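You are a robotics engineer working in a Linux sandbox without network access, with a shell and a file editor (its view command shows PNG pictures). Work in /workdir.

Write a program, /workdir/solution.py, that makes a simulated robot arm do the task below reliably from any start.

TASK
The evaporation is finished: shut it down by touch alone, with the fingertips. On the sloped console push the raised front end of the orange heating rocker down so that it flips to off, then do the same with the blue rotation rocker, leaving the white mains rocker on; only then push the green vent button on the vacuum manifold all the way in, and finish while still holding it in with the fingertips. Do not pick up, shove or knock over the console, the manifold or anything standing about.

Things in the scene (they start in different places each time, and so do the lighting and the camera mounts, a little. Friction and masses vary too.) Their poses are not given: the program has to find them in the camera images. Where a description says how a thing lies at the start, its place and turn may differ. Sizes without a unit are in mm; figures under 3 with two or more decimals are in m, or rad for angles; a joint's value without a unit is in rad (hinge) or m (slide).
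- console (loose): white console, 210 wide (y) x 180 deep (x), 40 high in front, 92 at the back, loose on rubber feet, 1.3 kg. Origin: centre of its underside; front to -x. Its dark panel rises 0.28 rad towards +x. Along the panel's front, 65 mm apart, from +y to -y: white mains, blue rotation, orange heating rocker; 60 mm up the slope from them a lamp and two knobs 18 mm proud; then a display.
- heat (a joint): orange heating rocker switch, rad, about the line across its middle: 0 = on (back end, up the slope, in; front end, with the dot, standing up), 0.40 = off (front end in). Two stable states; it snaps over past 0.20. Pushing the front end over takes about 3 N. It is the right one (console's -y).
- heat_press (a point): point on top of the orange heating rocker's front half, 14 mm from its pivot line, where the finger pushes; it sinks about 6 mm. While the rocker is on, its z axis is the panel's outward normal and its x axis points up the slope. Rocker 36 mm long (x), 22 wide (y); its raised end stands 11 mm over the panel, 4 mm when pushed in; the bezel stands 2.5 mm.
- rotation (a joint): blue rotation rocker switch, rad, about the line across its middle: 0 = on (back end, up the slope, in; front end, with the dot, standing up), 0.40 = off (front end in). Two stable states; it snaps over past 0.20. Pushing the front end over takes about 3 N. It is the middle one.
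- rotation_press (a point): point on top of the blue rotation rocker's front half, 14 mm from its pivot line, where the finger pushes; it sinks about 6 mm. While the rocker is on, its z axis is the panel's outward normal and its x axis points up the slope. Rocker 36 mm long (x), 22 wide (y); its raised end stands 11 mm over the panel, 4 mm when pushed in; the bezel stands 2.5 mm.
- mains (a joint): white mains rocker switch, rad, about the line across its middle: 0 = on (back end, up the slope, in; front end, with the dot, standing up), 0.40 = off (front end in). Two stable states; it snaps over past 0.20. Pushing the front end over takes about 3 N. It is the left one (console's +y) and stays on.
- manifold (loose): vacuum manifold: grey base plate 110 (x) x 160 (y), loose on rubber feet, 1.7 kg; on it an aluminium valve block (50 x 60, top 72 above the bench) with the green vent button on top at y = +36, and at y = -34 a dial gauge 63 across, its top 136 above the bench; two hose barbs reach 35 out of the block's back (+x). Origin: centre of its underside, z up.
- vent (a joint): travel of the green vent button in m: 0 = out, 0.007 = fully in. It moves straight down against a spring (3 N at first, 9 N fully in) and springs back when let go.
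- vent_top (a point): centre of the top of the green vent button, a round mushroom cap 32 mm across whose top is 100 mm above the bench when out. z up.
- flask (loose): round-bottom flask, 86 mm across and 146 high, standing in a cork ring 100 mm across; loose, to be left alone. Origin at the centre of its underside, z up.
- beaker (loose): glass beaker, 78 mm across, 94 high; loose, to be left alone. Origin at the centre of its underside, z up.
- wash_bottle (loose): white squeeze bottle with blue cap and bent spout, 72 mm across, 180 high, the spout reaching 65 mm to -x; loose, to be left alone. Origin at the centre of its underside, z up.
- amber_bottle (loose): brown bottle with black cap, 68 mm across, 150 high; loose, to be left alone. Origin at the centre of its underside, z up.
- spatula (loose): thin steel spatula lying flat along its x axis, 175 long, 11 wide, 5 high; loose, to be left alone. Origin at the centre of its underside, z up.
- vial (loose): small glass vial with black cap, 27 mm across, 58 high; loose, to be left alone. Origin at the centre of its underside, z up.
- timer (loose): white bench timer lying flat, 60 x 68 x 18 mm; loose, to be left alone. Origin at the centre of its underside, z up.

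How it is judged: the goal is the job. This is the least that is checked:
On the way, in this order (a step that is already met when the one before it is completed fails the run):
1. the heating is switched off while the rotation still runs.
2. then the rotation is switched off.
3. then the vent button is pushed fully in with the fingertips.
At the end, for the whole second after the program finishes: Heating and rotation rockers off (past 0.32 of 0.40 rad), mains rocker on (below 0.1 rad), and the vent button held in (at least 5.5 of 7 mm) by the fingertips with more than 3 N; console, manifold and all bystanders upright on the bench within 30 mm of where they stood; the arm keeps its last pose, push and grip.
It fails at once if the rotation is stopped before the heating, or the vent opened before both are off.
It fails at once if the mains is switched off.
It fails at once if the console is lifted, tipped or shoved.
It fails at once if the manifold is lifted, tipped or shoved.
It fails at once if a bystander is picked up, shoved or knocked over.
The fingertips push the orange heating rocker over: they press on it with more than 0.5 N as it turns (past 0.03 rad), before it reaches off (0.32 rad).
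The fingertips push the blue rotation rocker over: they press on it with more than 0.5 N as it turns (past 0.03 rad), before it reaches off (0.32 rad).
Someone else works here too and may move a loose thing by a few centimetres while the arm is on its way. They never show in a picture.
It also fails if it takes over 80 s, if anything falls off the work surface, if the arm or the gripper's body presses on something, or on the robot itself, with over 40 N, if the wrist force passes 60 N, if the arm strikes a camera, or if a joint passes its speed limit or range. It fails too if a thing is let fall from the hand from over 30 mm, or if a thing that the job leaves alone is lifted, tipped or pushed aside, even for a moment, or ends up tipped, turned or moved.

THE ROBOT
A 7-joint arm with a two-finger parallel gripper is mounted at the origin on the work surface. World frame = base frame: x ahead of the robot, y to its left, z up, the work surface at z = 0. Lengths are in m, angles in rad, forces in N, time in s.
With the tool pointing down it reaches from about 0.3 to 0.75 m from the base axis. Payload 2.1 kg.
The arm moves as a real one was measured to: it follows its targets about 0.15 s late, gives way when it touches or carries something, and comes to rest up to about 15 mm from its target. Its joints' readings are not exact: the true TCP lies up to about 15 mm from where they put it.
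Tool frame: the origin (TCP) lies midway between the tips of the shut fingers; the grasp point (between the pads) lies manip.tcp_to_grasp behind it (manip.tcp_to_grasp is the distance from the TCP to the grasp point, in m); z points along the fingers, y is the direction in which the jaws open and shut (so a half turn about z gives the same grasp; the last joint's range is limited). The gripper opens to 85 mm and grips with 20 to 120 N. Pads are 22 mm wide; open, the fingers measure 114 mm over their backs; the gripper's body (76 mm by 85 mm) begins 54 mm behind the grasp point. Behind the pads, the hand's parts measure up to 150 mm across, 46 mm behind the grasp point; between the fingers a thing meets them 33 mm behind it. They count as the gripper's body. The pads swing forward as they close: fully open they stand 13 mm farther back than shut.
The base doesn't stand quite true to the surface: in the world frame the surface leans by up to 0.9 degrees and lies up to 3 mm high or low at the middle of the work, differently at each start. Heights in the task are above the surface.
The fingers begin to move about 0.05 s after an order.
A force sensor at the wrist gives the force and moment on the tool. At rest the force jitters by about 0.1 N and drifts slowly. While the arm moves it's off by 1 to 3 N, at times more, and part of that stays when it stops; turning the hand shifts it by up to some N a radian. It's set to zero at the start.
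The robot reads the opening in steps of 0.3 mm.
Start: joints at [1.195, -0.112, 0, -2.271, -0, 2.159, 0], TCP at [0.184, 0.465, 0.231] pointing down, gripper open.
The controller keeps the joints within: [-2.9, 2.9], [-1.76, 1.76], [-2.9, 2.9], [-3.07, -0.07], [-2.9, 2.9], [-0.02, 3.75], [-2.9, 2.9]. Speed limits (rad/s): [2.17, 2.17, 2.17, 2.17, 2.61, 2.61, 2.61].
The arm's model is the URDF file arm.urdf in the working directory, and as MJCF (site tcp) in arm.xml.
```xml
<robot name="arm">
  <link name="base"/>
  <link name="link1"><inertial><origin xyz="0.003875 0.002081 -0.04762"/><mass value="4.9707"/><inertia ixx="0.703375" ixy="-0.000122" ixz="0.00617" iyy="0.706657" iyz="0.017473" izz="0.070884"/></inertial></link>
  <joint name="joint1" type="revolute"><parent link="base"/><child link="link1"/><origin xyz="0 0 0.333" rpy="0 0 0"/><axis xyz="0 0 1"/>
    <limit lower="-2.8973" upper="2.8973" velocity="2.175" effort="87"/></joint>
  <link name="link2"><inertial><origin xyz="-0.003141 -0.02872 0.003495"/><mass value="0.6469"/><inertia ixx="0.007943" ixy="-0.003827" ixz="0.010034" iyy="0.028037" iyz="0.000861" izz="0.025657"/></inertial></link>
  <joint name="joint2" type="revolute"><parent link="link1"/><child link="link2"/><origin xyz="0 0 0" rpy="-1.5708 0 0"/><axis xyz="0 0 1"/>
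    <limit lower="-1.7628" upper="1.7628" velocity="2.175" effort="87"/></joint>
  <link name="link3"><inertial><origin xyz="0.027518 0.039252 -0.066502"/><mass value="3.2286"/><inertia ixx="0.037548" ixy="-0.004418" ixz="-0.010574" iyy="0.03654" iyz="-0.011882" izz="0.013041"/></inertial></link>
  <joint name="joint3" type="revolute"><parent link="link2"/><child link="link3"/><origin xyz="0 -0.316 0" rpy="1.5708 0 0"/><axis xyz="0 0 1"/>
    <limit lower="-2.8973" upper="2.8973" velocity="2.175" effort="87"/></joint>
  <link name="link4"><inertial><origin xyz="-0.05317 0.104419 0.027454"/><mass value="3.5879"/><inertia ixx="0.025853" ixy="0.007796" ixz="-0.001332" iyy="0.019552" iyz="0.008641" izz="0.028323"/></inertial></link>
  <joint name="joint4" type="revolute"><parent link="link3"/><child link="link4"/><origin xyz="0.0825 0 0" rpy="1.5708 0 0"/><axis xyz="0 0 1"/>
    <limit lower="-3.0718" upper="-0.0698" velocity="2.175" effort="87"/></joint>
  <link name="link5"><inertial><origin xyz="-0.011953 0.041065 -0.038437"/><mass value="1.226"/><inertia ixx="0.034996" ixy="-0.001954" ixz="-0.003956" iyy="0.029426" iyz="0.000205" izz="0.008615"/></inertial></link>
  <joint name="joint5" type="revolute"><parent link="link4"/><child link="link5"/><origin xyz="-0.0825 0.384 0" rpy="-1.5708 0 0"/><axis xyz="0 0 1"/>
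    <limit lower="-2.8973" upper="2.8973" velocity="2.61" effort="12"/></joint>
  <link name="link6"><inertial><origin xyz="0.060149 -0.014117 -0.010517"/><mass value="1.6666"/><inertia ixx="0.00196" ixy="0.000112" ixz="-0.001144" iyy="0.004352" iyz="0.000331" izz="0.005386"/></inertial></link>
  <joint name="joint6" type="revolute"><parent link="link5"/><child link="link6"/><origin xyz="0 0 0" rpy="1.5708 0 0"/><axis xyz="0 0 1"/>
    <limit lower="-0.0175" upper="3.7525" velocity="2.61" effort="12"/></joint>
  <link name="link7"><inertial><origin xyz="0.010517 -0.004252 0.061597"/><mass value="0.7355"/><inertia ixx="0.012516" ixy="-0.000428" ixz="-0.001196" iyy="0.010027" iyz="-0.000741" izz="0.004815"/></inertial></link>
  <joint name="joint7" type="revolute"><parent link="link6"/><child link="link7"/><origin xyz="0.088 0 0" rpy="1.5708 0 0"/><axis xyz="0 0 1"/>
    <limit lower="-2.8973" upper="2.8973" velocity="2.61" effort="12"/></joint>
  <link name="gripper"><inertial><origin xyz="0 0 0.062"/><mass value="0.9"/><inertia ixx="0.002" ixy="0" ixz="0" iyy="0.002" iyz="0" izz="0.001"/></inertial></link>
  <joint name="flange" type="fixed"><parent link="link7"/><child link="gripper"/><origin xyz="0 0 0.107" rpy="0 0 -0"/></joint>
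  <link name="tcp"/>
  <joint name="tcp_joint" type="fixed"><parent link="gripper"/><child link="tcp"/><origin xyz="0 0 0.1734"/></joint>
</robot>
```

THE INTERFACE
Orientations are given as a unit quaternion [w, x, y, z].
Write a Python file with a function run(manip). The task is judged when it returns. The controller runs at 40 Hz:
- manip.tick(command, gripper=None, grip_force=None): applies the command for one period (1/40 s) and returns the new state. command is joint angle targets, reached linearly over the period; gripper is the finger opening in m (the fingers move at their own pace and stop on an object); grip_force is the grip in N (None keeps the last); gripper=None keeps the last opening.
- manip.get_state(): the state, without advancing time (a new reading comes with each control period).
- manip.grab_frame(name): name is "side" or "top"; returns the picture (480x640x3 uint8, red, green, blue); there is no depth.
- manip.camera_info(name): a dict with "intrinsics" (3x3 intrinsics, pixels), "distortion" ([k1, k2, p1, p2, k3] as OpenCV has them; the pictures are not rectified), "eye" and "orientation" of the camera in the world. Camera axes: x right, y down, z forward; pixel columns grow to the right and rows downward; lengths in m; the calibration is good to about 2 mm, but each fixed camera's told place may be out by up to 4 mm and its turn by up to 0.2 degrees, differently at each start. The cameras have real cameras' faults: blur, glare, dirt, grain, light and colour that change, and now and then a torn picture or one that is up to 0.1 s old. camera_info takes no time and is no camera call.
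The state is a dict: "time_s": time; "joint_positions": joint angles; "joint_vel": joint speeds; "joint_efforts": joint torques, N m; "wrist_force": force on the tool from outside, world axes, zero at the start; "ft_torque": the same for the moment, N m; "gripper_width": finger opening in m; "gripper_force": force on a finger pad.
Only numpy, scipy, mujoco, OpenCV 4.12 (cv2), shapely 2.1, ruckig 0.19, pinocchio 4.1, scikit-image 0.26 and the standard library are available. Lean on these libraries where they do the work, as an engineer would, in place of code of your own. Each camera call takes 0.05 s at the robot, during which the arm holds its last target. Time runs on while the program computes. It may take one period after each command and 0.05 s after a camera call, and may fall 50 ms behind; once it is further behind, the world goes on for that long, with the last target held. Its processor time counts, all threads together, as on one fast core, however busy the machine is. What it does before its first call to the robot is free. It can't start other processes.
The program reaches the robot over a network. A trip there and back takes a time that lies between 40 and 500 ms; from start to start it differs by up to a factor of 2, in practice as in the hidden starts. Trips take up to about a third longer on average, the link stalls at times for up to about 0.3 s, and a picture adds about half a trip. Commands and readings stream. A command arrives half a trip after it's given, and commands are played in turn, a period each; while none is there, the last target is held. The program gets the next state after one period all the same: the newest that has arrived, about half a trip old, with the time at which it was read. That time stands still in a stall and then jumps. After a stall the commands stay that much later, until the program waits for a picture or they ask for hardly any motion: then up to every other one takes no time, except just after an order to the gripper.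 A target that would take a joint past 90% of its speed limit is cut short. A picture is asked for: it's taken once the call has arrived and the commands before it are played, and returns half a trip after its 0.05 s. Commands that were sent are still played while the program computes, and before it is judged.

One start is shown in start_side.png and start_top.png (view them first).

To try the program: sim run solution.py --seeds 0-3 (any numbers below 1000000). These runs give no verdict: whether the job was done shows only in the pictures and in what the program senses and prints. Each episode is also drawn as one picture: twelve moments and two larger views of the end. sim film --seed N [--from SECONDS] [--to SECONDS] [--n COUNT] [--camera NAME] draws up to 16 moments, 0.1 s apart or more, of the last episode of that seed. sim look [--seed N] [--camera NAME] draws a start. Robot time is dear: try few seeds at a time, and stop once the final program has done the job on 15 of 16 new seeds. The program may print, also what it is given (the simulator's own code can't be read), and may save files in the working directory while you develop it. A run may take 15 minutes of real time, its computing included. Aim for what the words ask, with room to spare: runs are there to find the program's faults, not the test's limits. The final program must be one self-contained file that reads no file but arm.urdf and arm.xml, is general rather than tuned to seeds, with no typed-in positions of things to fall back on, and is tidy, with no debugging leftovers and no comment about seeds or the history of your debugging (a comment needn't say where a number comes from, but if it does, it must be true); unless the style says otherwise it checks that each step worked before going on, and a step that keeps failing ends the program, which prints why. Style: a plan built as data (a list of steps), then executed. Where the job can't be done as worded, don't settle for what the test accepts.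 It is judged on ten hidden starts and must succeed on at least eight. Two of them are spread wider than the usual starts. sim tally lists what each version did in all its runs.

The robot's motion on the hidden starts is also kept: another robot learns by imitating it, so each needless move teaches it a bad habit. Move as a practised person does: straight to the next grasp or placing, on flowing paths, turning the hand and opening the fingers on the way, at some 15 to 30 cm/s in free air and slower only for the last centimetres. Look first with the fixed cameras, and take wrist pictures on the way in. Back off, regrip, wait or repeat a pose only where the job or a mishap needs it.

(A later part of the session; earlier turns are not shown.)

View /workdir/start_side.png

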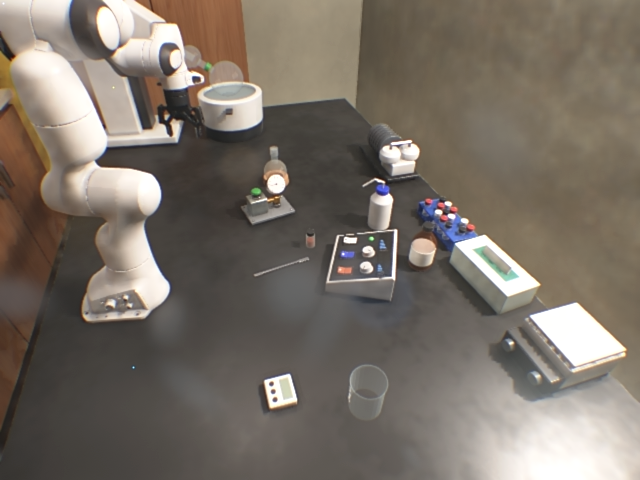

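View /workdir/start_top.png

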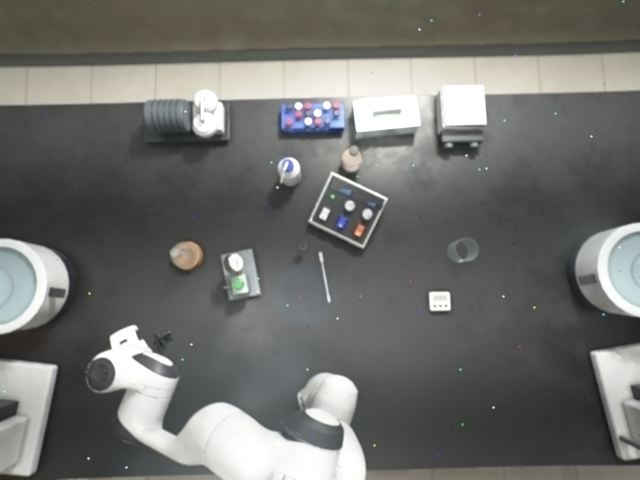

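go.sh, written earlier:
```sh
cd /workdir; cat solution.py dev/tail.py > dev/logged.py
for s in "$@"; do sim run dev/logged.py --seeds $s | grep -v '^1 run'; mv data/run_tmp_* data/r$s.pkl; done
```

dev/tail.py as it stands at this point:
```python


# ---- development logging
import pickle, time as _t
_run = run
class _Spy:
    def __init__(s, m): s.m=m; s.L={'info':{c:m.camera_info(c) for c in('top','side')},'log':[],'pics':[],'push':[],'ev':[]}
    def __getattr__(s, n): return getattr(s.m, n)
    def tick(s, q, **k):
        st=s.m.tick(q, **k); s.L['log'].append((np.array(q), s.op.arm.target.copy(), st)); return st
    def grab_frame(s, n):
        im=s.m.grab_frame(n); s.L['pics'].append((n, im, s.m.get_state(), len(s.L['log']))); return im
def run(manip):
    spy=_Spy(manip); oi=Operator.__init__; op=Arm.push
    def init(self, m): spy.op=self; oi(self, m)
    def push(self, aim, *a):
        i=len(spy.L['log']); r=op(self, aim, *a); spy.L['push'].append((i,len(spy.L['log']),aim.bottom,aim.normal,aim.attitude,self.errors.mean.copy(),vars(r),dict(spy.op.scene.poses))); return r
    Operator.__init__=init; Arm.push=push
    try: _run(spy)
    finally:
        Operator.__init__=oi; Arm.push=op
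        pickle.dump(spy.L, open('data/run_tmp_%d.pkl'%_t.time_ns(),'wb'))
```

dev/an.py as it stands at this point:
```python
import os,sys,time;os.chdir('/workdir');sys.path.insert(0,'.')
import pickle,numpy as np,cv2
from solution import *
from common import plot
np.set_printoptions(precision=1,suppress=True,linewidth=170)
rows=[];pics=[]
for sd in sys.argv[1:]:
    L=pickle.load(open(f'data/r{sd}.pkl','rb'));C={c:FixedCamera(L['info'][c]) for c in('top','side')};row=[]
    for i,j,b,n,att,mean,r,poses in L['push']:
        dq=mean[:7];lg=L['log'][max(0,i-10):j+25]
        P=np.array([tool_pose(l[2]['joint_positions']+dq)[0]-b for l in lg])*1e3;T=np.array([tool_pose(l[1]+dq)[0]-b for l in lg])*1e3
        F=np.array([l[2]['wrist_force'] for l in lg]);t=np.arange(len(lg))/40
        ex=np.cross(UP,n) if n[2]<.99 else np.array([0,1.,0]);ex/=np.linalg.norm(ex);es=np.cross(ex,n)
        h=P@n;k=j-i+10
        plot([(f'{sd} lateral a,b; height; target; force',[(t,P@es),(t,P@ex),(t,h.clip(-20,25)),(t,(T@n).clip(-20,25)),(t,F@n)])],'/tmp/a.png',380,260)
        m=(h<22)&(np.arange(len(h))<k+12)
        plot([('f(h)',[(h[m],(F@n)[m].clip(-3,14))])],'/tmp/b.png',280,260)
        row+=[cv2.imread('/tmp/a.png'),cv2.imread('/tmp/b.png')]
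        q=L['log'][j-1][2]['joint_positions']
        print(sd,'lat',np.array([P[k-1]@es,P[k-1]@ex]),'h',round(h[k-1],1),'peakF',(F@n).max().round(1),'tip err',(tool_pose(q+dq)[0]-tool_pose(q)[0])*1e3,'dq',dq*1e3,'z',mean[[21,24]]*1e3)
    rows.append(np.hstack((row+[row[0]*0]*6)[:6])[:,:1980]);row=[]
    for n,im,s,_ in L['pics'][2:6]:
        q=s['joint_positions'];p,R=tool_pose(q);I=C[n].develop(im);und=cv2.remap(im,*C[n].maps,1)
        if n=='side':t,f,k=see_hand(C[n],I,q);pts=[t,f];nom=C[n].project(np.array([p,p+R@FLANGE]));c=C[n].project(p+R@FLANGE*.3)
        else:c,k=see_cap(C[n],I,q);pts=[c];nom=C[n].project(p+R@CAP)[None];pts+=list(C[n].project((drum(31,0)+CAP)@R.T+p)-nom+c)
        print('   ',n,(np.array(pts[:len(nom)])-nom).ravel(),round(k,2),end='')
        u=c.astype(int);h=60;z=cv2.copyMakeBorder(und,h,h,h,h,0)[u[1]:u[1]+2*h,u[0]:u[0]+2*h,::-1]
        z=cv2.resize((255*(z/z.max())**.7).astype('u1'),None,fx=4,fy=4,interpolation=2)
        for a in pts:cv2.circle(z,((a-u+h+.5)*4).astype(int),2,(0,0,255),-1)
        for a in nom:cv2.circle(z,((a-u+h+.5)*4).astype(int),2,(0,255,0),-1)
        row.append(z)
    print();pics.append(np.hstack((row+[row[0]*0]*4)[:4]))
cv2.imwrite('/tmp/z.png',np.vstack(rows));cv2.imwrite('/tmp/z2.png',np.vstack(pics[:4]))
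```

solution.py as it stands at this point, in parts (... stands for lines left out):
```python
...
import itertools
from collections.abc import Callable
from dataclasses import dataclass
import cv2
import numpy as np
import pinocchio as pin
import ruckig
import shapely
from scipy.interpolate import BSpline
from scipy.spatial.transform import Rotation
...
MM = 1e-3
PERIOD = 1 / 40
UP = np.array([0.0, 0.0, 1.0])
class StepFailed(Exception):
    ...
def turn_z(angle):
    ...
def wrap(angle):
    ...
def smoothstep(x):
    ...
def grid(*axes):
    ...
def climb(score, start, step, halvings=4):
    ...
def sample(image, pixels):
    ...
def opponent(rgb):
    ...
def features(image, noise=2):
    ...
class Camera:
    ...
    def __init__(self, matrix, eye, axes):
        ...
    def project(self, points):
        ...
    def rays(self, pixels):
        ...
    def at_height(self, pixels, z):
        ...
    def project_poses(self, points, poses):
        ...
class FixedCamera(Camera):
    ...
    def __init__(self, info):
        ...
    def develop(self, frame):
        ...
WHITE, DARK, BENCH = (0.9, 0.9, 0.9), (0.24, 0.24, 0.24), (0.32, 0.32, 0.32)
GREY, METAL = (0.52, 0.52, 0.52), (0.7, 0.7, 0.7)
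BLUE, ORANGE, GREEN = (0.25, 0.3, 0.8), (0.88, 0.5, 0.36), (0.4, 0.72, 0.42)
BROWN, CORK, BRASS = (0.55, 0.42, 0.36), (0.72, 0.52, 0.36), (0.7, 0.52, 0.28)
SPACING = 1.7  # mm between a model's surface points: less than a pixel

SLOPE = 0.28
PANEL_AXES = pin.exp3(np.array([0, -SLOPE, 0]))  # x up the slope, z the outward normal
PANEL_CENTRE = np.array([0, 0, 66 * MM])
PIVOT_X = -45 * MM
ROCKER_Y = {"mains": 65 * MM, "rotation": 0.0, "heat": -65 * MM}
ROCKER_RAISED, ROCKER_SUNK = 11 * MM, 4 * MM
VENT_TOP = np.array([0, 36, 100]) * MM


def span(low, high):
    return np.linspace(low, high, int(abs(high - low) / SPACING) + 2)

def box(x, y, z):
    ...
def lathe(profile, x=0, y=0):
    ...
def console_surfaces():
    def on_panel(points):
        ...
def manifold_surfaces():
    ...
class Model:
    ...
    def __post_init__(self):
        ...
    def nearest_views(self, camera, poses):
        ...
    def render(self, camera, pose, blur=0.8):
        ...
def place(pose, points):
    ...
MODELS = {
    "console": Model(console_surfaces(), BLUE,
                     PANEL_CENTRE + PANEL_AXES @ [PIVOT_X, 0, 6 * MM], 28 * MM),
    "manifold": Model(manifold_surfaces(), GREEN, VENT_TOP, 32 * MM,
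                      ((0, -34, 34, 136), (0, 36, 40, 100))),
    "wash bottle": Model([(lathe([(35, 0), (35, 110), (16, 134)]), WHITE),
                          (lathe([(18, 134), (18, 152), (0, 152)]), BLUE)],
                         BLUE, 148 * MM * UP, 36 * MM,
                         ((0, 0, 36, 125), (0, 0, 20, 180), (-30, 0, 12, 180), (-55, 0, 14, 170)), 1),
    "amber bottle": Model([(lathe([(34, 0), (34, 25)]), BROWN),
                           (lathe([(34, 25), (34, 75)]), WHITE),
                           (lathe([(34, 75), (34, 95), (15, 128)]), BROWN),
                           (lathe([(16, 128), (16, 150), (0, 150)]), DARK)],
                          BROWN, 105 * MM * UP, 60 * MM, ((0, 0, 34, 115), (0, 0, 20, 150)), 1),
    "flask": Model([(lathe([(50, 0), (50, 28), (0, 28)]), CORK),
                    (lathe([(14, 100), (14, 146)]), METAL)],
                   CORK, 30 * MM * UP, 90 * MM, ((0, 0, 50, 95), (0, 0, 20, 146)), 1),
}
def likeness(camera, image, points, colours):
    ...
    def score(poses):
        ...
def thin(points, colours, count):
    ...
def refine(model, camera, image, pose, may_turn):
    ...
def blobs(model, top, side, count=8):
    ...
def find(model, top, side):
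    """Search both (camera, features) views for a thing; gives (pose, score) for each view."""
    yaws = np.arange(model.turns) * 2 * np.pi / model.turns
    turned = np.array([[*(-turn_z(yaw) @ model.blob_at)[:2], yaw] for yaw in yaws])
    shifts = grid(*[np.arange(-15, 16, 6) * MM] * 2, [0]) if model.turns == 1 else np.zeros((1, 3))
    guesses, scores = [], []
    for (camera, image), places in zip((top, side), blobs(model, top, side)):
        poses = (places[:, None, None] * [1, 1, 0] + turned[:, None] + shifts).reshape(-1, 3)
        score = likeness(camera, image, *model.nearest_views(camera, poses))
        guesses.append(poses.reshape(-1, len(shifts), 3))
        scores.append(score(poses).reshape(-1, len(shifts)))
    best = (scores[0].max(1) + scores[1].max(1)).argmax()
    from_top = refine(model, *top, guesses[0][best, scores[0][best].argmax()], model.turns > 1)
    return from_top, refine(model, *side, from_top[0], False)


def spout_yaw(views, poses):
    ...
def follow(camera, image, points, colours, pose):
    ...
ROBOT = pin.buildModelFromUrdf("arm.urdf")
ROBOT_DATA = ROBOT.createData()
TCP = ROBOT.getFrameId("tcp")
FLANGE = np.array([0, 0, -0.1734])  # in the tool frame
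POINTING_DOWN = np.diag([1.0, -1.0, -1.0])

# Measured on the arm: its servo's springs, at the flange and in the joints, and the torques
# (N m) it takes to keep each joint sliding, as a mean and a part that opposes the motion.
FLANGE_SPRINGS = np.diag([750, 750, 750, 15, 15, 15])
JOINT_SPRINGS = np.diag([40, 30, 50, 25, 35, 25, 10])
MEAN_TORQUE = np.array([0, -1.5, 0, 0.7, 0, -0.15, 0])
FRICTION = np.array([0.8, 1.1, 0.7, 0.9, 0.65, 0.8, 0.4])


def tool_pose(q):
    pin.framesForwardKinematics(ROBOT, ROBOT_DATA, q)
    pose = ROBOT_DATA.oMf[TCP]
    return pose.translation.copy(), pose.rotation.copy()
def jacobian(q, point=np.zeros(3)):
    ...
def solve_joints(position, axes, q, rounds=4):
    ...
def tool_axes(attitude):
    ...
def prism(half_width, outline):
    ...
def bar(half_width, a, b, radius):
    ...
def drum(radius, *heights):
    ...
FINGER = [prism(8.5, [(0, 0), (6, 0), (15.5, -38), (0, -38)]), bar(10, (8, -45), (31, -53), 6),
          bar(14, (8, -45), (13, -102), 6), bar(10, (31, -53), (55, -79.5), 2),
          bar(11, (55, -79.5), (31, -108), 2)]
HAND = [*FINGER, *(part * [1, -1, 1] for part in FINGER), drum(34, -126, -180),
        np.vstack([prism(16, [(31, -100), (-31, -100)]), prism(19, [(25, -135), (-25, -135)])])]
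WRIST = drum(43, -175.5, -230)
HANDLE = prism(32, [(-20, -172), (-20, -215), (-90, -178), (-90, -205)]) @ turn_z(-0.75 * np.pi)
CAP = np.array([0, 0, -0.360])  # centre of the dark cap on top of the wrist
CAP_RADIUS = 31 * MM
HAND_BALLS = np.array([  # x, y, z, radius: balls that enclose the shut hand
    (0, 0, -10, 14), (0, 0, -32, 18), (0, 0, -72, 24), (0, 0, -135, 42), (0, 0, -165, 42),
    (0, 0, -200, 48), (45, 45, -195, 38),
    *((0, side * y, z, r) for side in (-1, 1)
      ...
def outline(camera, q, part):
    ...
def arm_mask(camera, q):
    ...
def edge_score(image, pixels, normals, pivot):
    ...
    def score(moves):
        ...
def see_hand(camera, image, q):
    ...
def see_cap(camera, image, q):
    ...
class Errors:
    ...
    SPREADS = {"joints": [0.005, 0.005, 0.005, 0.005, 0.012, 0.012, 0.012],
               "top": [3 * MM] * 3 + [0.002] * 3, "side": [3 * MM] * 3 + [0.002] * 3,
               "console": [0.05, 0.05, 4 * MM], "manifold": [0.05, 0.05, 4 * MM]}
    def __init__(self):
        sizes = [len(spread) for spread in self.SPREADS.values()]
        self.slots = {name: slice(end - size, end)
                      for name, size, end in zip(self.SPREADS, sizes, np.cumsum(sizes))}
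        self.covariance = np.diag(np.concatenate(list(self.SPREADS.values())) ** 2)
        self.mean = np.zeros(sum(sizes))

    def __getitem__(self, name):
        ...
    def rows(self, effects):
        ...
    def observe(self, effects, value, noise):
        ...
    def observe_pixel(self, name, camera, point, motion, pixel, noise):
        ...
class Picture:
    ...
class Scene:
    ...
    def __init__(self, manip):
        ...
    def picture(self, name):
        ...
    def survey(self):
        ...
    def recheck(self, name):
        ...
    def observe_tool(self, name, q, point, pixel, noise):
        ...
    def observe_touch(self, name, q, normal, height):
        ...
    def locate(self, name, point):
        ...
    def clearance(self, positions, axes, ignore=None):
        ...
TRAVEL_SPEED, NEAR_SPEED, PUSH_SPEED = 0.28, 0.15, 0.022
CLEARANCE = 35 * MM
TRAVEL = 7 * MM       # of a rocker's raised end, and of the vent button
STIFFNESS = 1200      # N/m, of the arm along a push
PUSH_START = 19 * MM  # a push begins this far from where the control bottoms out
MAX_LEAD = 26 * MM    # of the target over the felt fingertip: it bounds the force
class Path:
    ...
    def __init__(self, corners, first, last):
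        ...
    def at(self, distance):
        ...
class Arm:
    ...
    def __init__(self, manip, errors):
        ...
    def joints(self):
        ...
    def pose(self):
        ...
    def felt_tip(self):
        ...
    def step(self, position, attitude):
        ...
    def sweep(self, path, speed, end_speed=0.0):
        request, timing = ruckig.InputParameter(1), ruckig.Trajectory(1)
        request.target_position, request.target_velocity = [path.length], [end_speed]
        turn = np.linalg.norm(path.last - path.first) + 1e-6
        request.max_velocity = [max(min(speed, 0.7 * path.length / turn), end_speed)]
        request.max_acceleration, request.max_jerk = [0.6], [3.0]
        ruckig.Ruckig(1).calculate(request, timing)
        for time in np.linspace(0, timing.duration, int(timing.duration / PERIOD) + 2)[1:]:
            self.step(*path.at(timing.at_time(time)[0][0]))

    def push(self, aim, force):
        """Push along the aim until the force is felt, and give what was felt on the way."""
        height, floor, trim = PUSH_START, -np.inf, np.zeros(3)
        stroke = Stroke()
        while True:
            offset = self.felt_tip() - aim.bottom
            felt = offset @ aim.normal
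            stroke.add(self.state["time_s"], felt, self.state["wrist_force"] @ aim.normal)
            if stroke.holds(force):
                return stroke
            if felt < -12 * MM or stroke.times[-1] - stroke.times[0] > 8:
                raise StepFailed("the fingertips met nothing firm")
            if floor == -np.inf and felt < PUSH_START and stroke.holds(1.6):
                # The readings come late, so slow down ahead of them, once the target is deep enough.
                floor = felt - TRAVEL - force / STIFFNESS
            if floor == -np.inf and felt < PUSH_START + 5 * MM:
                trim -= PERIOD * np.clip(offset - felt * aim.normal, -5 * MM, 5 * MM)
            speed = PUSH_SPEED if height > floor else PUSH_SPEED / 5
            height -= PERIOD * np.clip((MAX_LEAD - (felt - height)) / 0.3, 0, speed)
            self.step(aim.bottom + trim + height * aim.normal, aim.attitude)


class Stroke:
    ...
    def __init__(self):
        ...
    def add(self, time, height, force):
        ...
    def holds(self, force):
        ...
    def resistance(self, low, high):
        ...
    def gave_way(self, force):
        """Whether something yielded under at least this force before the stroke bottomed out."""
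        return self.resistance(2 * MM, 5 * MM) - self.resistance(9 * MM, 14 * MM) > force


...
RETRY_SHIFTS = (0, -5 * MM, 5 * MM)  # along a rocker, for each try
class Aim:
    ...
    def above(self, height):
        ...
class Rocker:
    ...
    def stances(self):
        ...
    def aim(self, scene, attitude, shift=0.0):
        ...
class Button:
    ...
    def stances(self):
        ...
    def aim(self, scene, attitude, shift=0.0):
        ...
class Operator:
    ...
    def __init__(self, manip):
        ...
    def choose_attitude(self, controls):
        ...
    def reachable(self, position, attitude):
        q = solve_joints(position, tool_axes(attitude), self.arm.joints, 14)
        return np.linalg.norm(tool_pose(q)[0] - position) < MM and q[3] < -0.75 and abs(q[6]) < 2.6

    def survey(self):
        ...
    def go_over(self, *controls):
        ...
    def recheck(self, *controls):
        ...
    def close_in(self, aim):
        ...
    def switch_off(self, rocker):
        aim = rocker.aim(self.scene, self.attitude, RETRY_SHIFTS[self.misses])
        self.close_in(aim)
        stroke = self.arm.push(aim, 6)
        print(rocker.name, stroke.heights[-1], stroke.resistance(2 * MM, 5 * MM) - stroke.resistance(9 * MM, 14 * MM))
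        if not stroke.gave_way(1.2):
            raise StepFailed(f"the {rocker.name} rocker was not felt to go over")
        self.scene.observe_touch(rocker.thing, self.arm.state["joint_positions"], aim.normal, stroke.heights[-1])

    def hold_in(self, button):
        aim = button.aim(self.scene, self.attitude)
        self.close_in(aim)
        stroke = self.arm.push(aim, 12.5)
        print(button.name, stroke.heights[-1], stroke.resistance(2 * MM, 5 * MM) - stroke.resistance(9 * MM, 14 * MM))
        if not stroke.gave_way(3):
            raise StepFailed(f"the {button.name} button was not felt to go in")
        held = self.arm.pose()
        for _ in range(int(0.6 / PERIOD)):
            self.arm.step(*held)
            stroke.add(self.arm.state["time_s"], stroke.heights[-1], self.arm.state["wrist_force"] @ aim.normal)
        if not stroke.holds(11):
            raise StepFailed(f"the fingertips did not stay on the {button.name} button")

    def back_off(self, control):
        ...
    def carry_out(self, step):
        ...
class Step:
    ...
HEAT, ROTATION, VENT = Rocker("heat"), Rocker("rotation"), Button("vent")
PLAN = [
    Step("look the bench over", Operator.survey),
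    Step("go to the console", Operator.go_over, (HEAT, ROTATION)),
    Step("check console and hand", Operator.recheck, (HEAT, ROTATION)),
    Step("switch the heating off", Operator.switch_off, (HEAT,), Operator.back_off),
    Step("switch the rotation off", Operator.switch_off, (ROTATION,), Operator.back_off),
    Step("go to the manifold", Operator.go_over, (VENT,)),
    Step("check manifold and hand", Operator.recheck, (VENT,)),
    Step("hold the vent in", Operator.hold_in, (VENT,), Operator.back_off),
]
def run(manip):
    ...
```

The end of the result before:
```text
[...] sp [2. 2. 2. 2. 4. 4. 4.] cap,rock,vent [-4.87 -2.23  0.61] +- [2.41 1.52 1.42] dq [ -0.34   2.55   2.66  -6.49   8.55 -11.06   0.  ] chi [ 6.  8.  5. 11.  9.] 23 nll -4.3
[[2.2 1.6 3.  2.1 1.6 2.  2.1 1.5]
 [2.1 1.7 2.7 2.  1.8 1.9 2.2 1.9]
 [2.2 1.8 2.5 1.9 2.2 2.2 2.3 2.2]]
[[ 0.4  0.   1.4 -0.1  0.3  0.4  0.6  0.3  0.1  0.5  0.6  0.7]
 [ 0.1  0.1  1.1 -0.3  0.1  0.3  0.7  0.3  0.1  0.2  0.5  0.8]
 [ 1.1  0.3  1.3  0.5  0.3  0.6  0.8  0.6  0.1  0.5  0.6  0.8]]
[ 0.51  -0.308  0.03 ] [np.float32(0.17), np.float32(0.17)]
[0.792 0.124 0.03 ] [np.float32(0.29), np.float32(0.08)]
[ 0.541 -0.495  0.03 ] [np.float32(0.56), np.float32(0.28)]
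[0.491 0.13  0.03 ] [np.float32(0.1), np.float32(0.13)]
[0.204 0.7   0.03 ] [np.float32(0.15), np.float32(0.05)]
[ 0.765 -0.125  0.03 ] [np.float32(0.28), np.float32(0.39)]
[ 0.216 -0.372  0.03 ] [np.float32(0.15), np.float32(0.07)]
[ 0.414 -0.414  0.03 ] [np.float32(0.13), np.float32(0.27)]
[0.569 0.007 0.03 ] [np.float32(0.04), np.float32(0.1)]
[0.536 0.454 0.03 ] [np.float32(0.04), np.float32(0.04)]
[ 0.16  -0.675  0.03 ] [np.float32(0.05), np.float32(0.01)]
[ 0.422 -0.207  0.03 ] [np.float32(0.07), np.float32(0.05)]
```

```bash
cd /workdir; python - <<'E'
s=open('solution.py').read()
def rep(a,b):
    global s
    assert a in s,a
    s=s.replace(a,b)
rep("-0.360])","-0.355])")
rep("ROCKER_RAISED, ROCKER_SUNK = 11 * MM, 4 * MM","ROCKER_SUNK = 6 * MM  # height over the modelled panel at which the fingertips bottom out")
rep("        self.mean = np.zeros(sum(sizes))\n","        self.mean = np.zeros(sum(sizes))\n        self.mean[self.slots[\"joints\"]] = USUAL_JOINT_ERRORS\n")
rep("FRICTION = np","USUAL_JOINT_ERRORS = np.array([0, 0.003, 0.002, -0.006, 0.008, -0.011, 0])  # true less read, rad\nFRICTION = np")
rep("(scores[0].max(1) + scores[1].max(1))","(2 * scores[0].max(1) + scores[1].max(1))")
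rep("self.resistance(2 * MM, 5 * MM) - self.resistance(9 * MM, 14 * MM)","self.resistance(3 * MM, 6 * MM) - self.resistance(7.5 * MM, 12 * MM)")
s=s.replace("stroke.resistance(2 * MM, 5 * MM) - stroke.resistance(9 * MM, 14 * MM)","stroke.resistance(3 * MM, 6 * MM) - stroke.resistance(7.5 * MM, 12 * MM)")
rep("gave_way(1.2)","gave_way(1.0)");rep("gave_way(3)","gave_way(2.5)")
rep("            height -= PERIOD * np.clip((MAX_LEAD - (felt - height)) / 0.3, 0, speed)","            lead = min(felt, PUSH_START) - height\n            height -= PERIOD * np.clip((MAX_LEAD - lead) / 0.3, 0, speed)")
rep("request.max_acceleration, request.max_jerk = [0.6], [3.0]","request.max_acceleration, request.max_jerk = [2 * speed], [9 * speed]")
rep("q[3] < -0.75","q[3] < -0.65")
open('solution.py','w').write(s)
s=open('dev/tail.py').read()
s=s.replace("    try: _run(spy)\n","    try:\n        _run(spy)\n        spy.L['end']={c:manip.grab_frame(c) for c in('side','top')};spy.L['endstate']=manip.get_state()\n")
open('dev/tail.py','w').write(s)
E
export OMP_NUM_THREADS=1; python dev/t1.py | sed 's/.*wash//' 
cat > dev/fol.py <<'E'
import os,sys,time,glob;os.chdir('/workdir');sys.path.insert(0,'.')
import pickle,numpy as np,cv2,copy
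import solution as S
from solution import *
np.set_printoptions(precision=1,suppress=True,linewidth=170)
class Re:
    def __init__(s,L):s.L=L;s.i=-1
    def camera_info(s,n):return s.L['info'][n]
    def grab_frame(s,n):s.i+=1;assert s.L['pics'][s.i][0]==n;return s.L['pics'][s.i][1]
    def get_state(s):return s.L['pics'][s.i][2]
S.print=lambda *a:None
rng=np.random.default_rng(0)
for sd in sys.argv[1:]:
    L=pickle.load(open(f'data/r{sd}.pkl','rb'));sc=Scene(Re(L));sc.survey();o=[];t=time.process_time()
    for name,i in(('console',1),('manifold',len(L['pics'])-3)):
        l0=sc.looks[name];sc.manip.i=i;sc.recheck(name);ref=sc.looks[name][0]
        for k in range(6):
            a=rng.uniform(0,6.3);r=rng.uniform(.01,.055);d=np.array([r*np.cos(a),r*np.sin(a),rng.uniform(-.3,.3)])
            sc.looks[name]=(ref+d,*l0[1:]);sc.manip.i=i
            try:sc.recheck(name);o.append(np.linalg.norm((sc.looks[name][0]-ref)*[1,1,.08])*1e3)
            except StepFailed:o.append(-1)
    print(sd,np.array(o),round((time.process_time()-t)/14,2))
E
python dev/fol.py 0 1 2 3 4
bash dev/go.sh 5 6 7 9 11| grep -v drawn; python dev/an.py 5 6 7 9 11
cat > dev/endv.py <<'E'
import os,sys;os.chdir('/workdir');sys.path.insert(0,'.')
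import pickle,numpy as np,cv2
from solution import *
R=[]
for sd in sys.argv[1:]:
    L=pickle.load(open(f'data/r{sd}.pkl','rb'));c=FixedCamera(L['info']['side']);P=L['push'][-1][7];row=[]
    for im,nm,pt,h in((L['pics'][1][1],'console',[-.04,0,.06],35),(L['end']['side'],'console',[-.04,0,.06],35),(L['end']['side'],'manifold',VENT_TOP,25)):
        u=c.project(place(P[nm],np.array(pt))).astype(int);z=cv2.remap(im,*c.maps,cv2.INTER_CUBIC)[u[1]-h:u[1]+h,u[0]-h:u[0]+h,::-1]
        row.append(cv2.resize((255*(z/z.max())**.8).astype('u1'),(330,330),interpolation=cv2.INTER_CUBIC))
    cv2.putText(row[0],sd,(5,20),0,.7,(0,255,255),2);R.append(np.hstack(row))
R+=[R[0]*0]*(len(R)%2)
cv2.imwrite('/tmp/z3.png',np.vstack([np.hstack(R[i:i+2]) for i in range(0,len(R),2)]))
E
python dev/endv.py 5 6 7 9 11
```

View /tmp/z.png

View /tmp/z3.png

```text
 0.71 0.80 yaw -0.58 ambe 0.51 0.42 flas 0.48 0.44  0.49
 0.62 0.64 yaw 0.22 ambe 0.54 0.50 flas 0.27 0.40  0.49
 0.73 0.76 yaw -0.58 ambe 0.49 0.38 flas 0.57 0.56  0.55
 0.54 0.46 yaw -1.06 ambe 0.47 0.20 flas 0.45 0.54  0.41
 0.72 0.74 yaw -0.10 ambe 0.52 0.41 flas 0.52 0.55  0.73
 0.51 0.71 yaw 0.14 ambe 0.49 0.34 flas 0.47 0.41  0.43
 0.73 0.78 yaw 0.38 ambe 0.55 0.60 flas 0.48 0.58  0.49
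 0.50 0.75 yaw -0.34 ambe 0.38 0.27 flas 0.48 0.45  0.75
 0.71 0.73 yaw 0.38 ambe 0.53 0.57 flas 0.53 0.31  0.62
 0.55 0.78 yaw -0.26 ambe 0.45 0.46 flas 0.48 0.59  0.72
 0.74 0.76 yaw -0.18 ambe 0.50 0.42 flas 0.49 0.57  0.56
 0.31 0.70 yaw 0.30 ambe 0.41 0.57 flas 0.45 0.54  0.72
 0.68 0.79 yaw 0.22 ambe 0.53 0.53 flas 0.53 0.66  0.65
 0.71 0.76 yaw -0.58 ambe 0.42 0.37 flas 0.38 0.51  0.43
 0.59 0.77 yaw -0.26 ambe 0.40 0.41 flas 0.54 0.65  0.41
 0.63 0.80 yaw -0.34 ambe 0.28 0.40 flas 0.41 0.52  0.4
0 [3.  0.3 0.1 0.2 0.3 0.2 0.2 0.2 0.2 0.3 0.1 0.2] 0.24
1 [0.1 3.8 0.5 0.3 0.2 0.2 0.4 2.4 0.8 3.5 0.1 0.2] 0.12
2 [0.1 0.2 0.2 0.2 0.1 0.2 0.1 0.1 0.2 0.1 0.2 0.1] 0.17
3 [0.1 0.1 0.3 0.2 0.1 0.2 2.2 0.3 0.2 0.1 2.  0.3] 0.25
4 [0.3 3.6 0.3 0.6 1.2 1.3 0.2 8.1 0.3 0.9 0.2 0.2] 0.2
seed 5: ran (20.27 s, 0.63 s of it while the program computed)
  peaks (forces smoothed over 0.04 s; joint_speed as a share of its limit): {'wrist_N': 14.94, 'joint_speed': 0.54}
  printed:
    follow 0.9847565278757939 0.869509 [0. 0. 0.]
    heat 0.00022784043794816204 1.9045068404397922
    rotation -0.0005962814244032521 2.1025367933701338
    follow 0.9770788912579957 0.8590533 [0. 0. 0.]
    vent -0.0012775238458167387 5.172551095934697
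    Heating and rotation are off, and the vent is held in.
seed 6: ran (19.07 s, 0.49 s of it while the program computed)
  peaks (forces smoothed over 0.04 s; joint_speed as a share of its limit): {'wrist_N': 16.62, 'joint_speed': 0.37}
  printed:
    follow 0.6078125 0.9150242 [0. 0. 0.]
    heat 0.0002628230666679157 2.382364098130442
    rotation 0.0005754486097284266 2.2192679394846166
    follow 1.0 0.89282817 [0. 0. 0.]
    vent -0.001408416511117866 5.096979977366376
    Heating and rotation are off, and the vent is held in.
seed 7: ran (18.94 s, 0.17 s of it while the program computed)
  peaks (forces smoothed over 0.04 s; joint_speed as a share of its limit): {'wrist_N': 14.56, 'joint_speed': 0.41}
  printed:
    follow 0.9697523916713562 0.7603837 [0. 0. 0.]
    heat -4.0224768594899205e-05 2.0927829403254794
    rotation -0.0009241186039753214 2.075398108197695
    follow 0.9990281827016521 0.8795892 [0. 0. 0.]
    vent -4.530119524727427e-05 5.0120020420986
    Heating and rotation are off, and the vent is held in.
seed 9: ran (19.1 s, 0.55 s of it while the program computed)
  peaks (forces smoothed over 0.04 s; joint_speed as a share of its limit): {'wrist_N': 13.96, 'joint_speed': 0.57}
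  printed:
    follow 0.9771376314586191 0.87861955 [0. 0. 0.]
    heat -0.002811319372168289 2.305940728224017
    rotation 0.00026544126569987567 1.8508961275083076
    follow 1.0 0.8770107 [0. 0. 0.]
    vent -0.003751446264820102 5.347099704770682
    Heating and rotation are off, and the vent is held in.
seed 11: ran (19.59 s, 0.27 s of it while the program computed)
  peaks (forces smoothed over 0.04 s; joint_speed as a share of its limit): {'wrist_N': 17.31, 'joint_speed': 0.36}
  printed:
    follow 0.9519927536231884 0.8747107 [0. 0. 0.]
    heat -0.004637977729049116 2.086731597523403
    rotation -0.0004293304042700469 2.1879084582011408
    follow 0.7909930715935335 0.87322307 [0. 0. 0.]
    vent -0.00047536730046691955 4.770281762452014
    Heating and rotation are off, and the vent is held in.
5 lat [0.7 0.5] h 0.2 peakF 9.3 tip err [-5.1  6.7 -3.9] dq [ -0.1   2.4   2.4  -5.9  11.3 -14.2   0. ] z [-4.2  5.1]
5 lat [1.1 0.1] h -0.6 peakF 10.1 tip err [-4.6  7.1 -4.1] dq [ -0.1   2.5   2.4  -5.9  11.6 -14.2   0. ] z [-4.1  5.1]
5 lat [-1.5 -0.2] h -1.3 peakF 14.3 tip err [-8.5 -1.5 -5. ] dq [  0.6   2.2   3.3  -6.2  12.8 -14.7   0. ] z [-4.3  5.2]
    top [-0.8  1. ] 0.57    side [-3.4 -1.2 -1.2 -0.1] 0.8    top [0.6 0.5] 0.56    side [-3.   1.  -0.7  0.7] 0.9
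6 lat [ 1.  -1.4] h 0.3 peakF 16.6 tip err [-7.9  3.3 -6.1] dq [ -0.2   4.2   1.7  -7.7   5.9 -11.4  -0. ] z [-0.   3.6]
6 lat [ 0.8 -1.3] h 0.6 peakF 17.7 tip err [-8.2  2.5 -5.9] dq [ -0.2   4.2   1.7  -7.7   6.1 -11.5  -0. ] z [0.1 3.7]
6 lat [-1.4  0.9] h -1.4 peakF 15.3 tip err [-4.7  5.3 -5.2] dq [ 0.7  2.9  2.7 -7.3 10.6 -6.3 -0. ] z [1.3 3.7]
    top [0.6 1.4] 0.88    side [-3.   0.9 -1.2  0.6] 0.91    top [0.6 1.2] 0.85    side [-1.8 -0.6 -1.8 -0.6] 0.72
7 lat [ 0.3 -0.3] h -0.0 peakF 10.6 tip err [-5.8  5.8 -4.6] dq [ -0.5   2.9   1.7  -7.7   9.1 -11.3  -0. ] z [-2.7  4. ]
7 lat [-0.3 -0.2] h -0.9 peakF 15.2 tip err [-5.6  6.2 -4.4] dq [ -0.5   2.9   1.7  -7.7   9.1 -11.3  -0. ] z [-2.7  4. ]
7 lat [-1.4  0.1] h -0.0 peakF 14.6 tip err [-9.1  0.7 -6.1] dq [  1.5   2.8   3.8  -8.3  10.8 -11.    0. ] z [-3.4  4.4]
    top [-0.8  2.5] 0.38    side [-4.2 -0.6 -3.2 -0.1] 0.74    top [1.  2.5] 0.65    side [-4.4  1.6 -2.8  1.5] 0.86
9 lat [ 0.7 -0.1] h -2.8 peakF 11.9 tip err [-4.2  5.4 -5.9] dq [ 1.3  4.5  2.3 -7.2  6.1 -4.9 -0. ] z [-1.   1.8]
9 lat [0.9 0.7] h 0.3 peakF 8.7 tip err [-4.1  4.8 -4.7] dq [ 1.4  3.3  2.  -6.6  3.2 -5.4 -0. ] z [-2.4  1.5]
9 lat [-1.3  0.3] h -3.8 peakF 13.3 tip err [-7.1  0.5 -5.9] dq [ -0.5   4.2   2.4  -4.9   4.6 -12.5  -0. ] z [-2.6  1.6]
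    top [-1.9  1.2] 0.47    side [-4.4  0.6 -3.4  1.2] 0.73    top [-1.1 -1.6] 0.58    side [-4.6  1.4 -2.8  1.4] 0.7
11 lat [0.7 0.3] h -4.6 peakF 17.5 tip err [-5.6 -4.  -4.4] dq [ 1.5  3.   3.2 -7.1 17.6 -7.5  0. ] z [-2.3  1.4]
11 lat [1.4 0.9] h -0.4 peakF 16.1 tip err [-5.6 -4.2 -4. ] dq [  1.4   1.2   3.2  -6.7  18.5 -10.    0. ] z [-5.9  0.5]
11 lat [-1.5  0.8] h -0.5 peakF 14.7 tip err [-2.6  6.  -4.2] dq [ 0.9  1.8  2.3 -5.7 12.9 -7.2 -0. ] z [-6.   1.2]
    top [1.  1.1] 0.4    side [-2.4  1.1 -0.8  0.4] 0.6    top [0.  2.1] 0.38    side [-2.1 -0.9 -0.5 -0.7] 0.64
```

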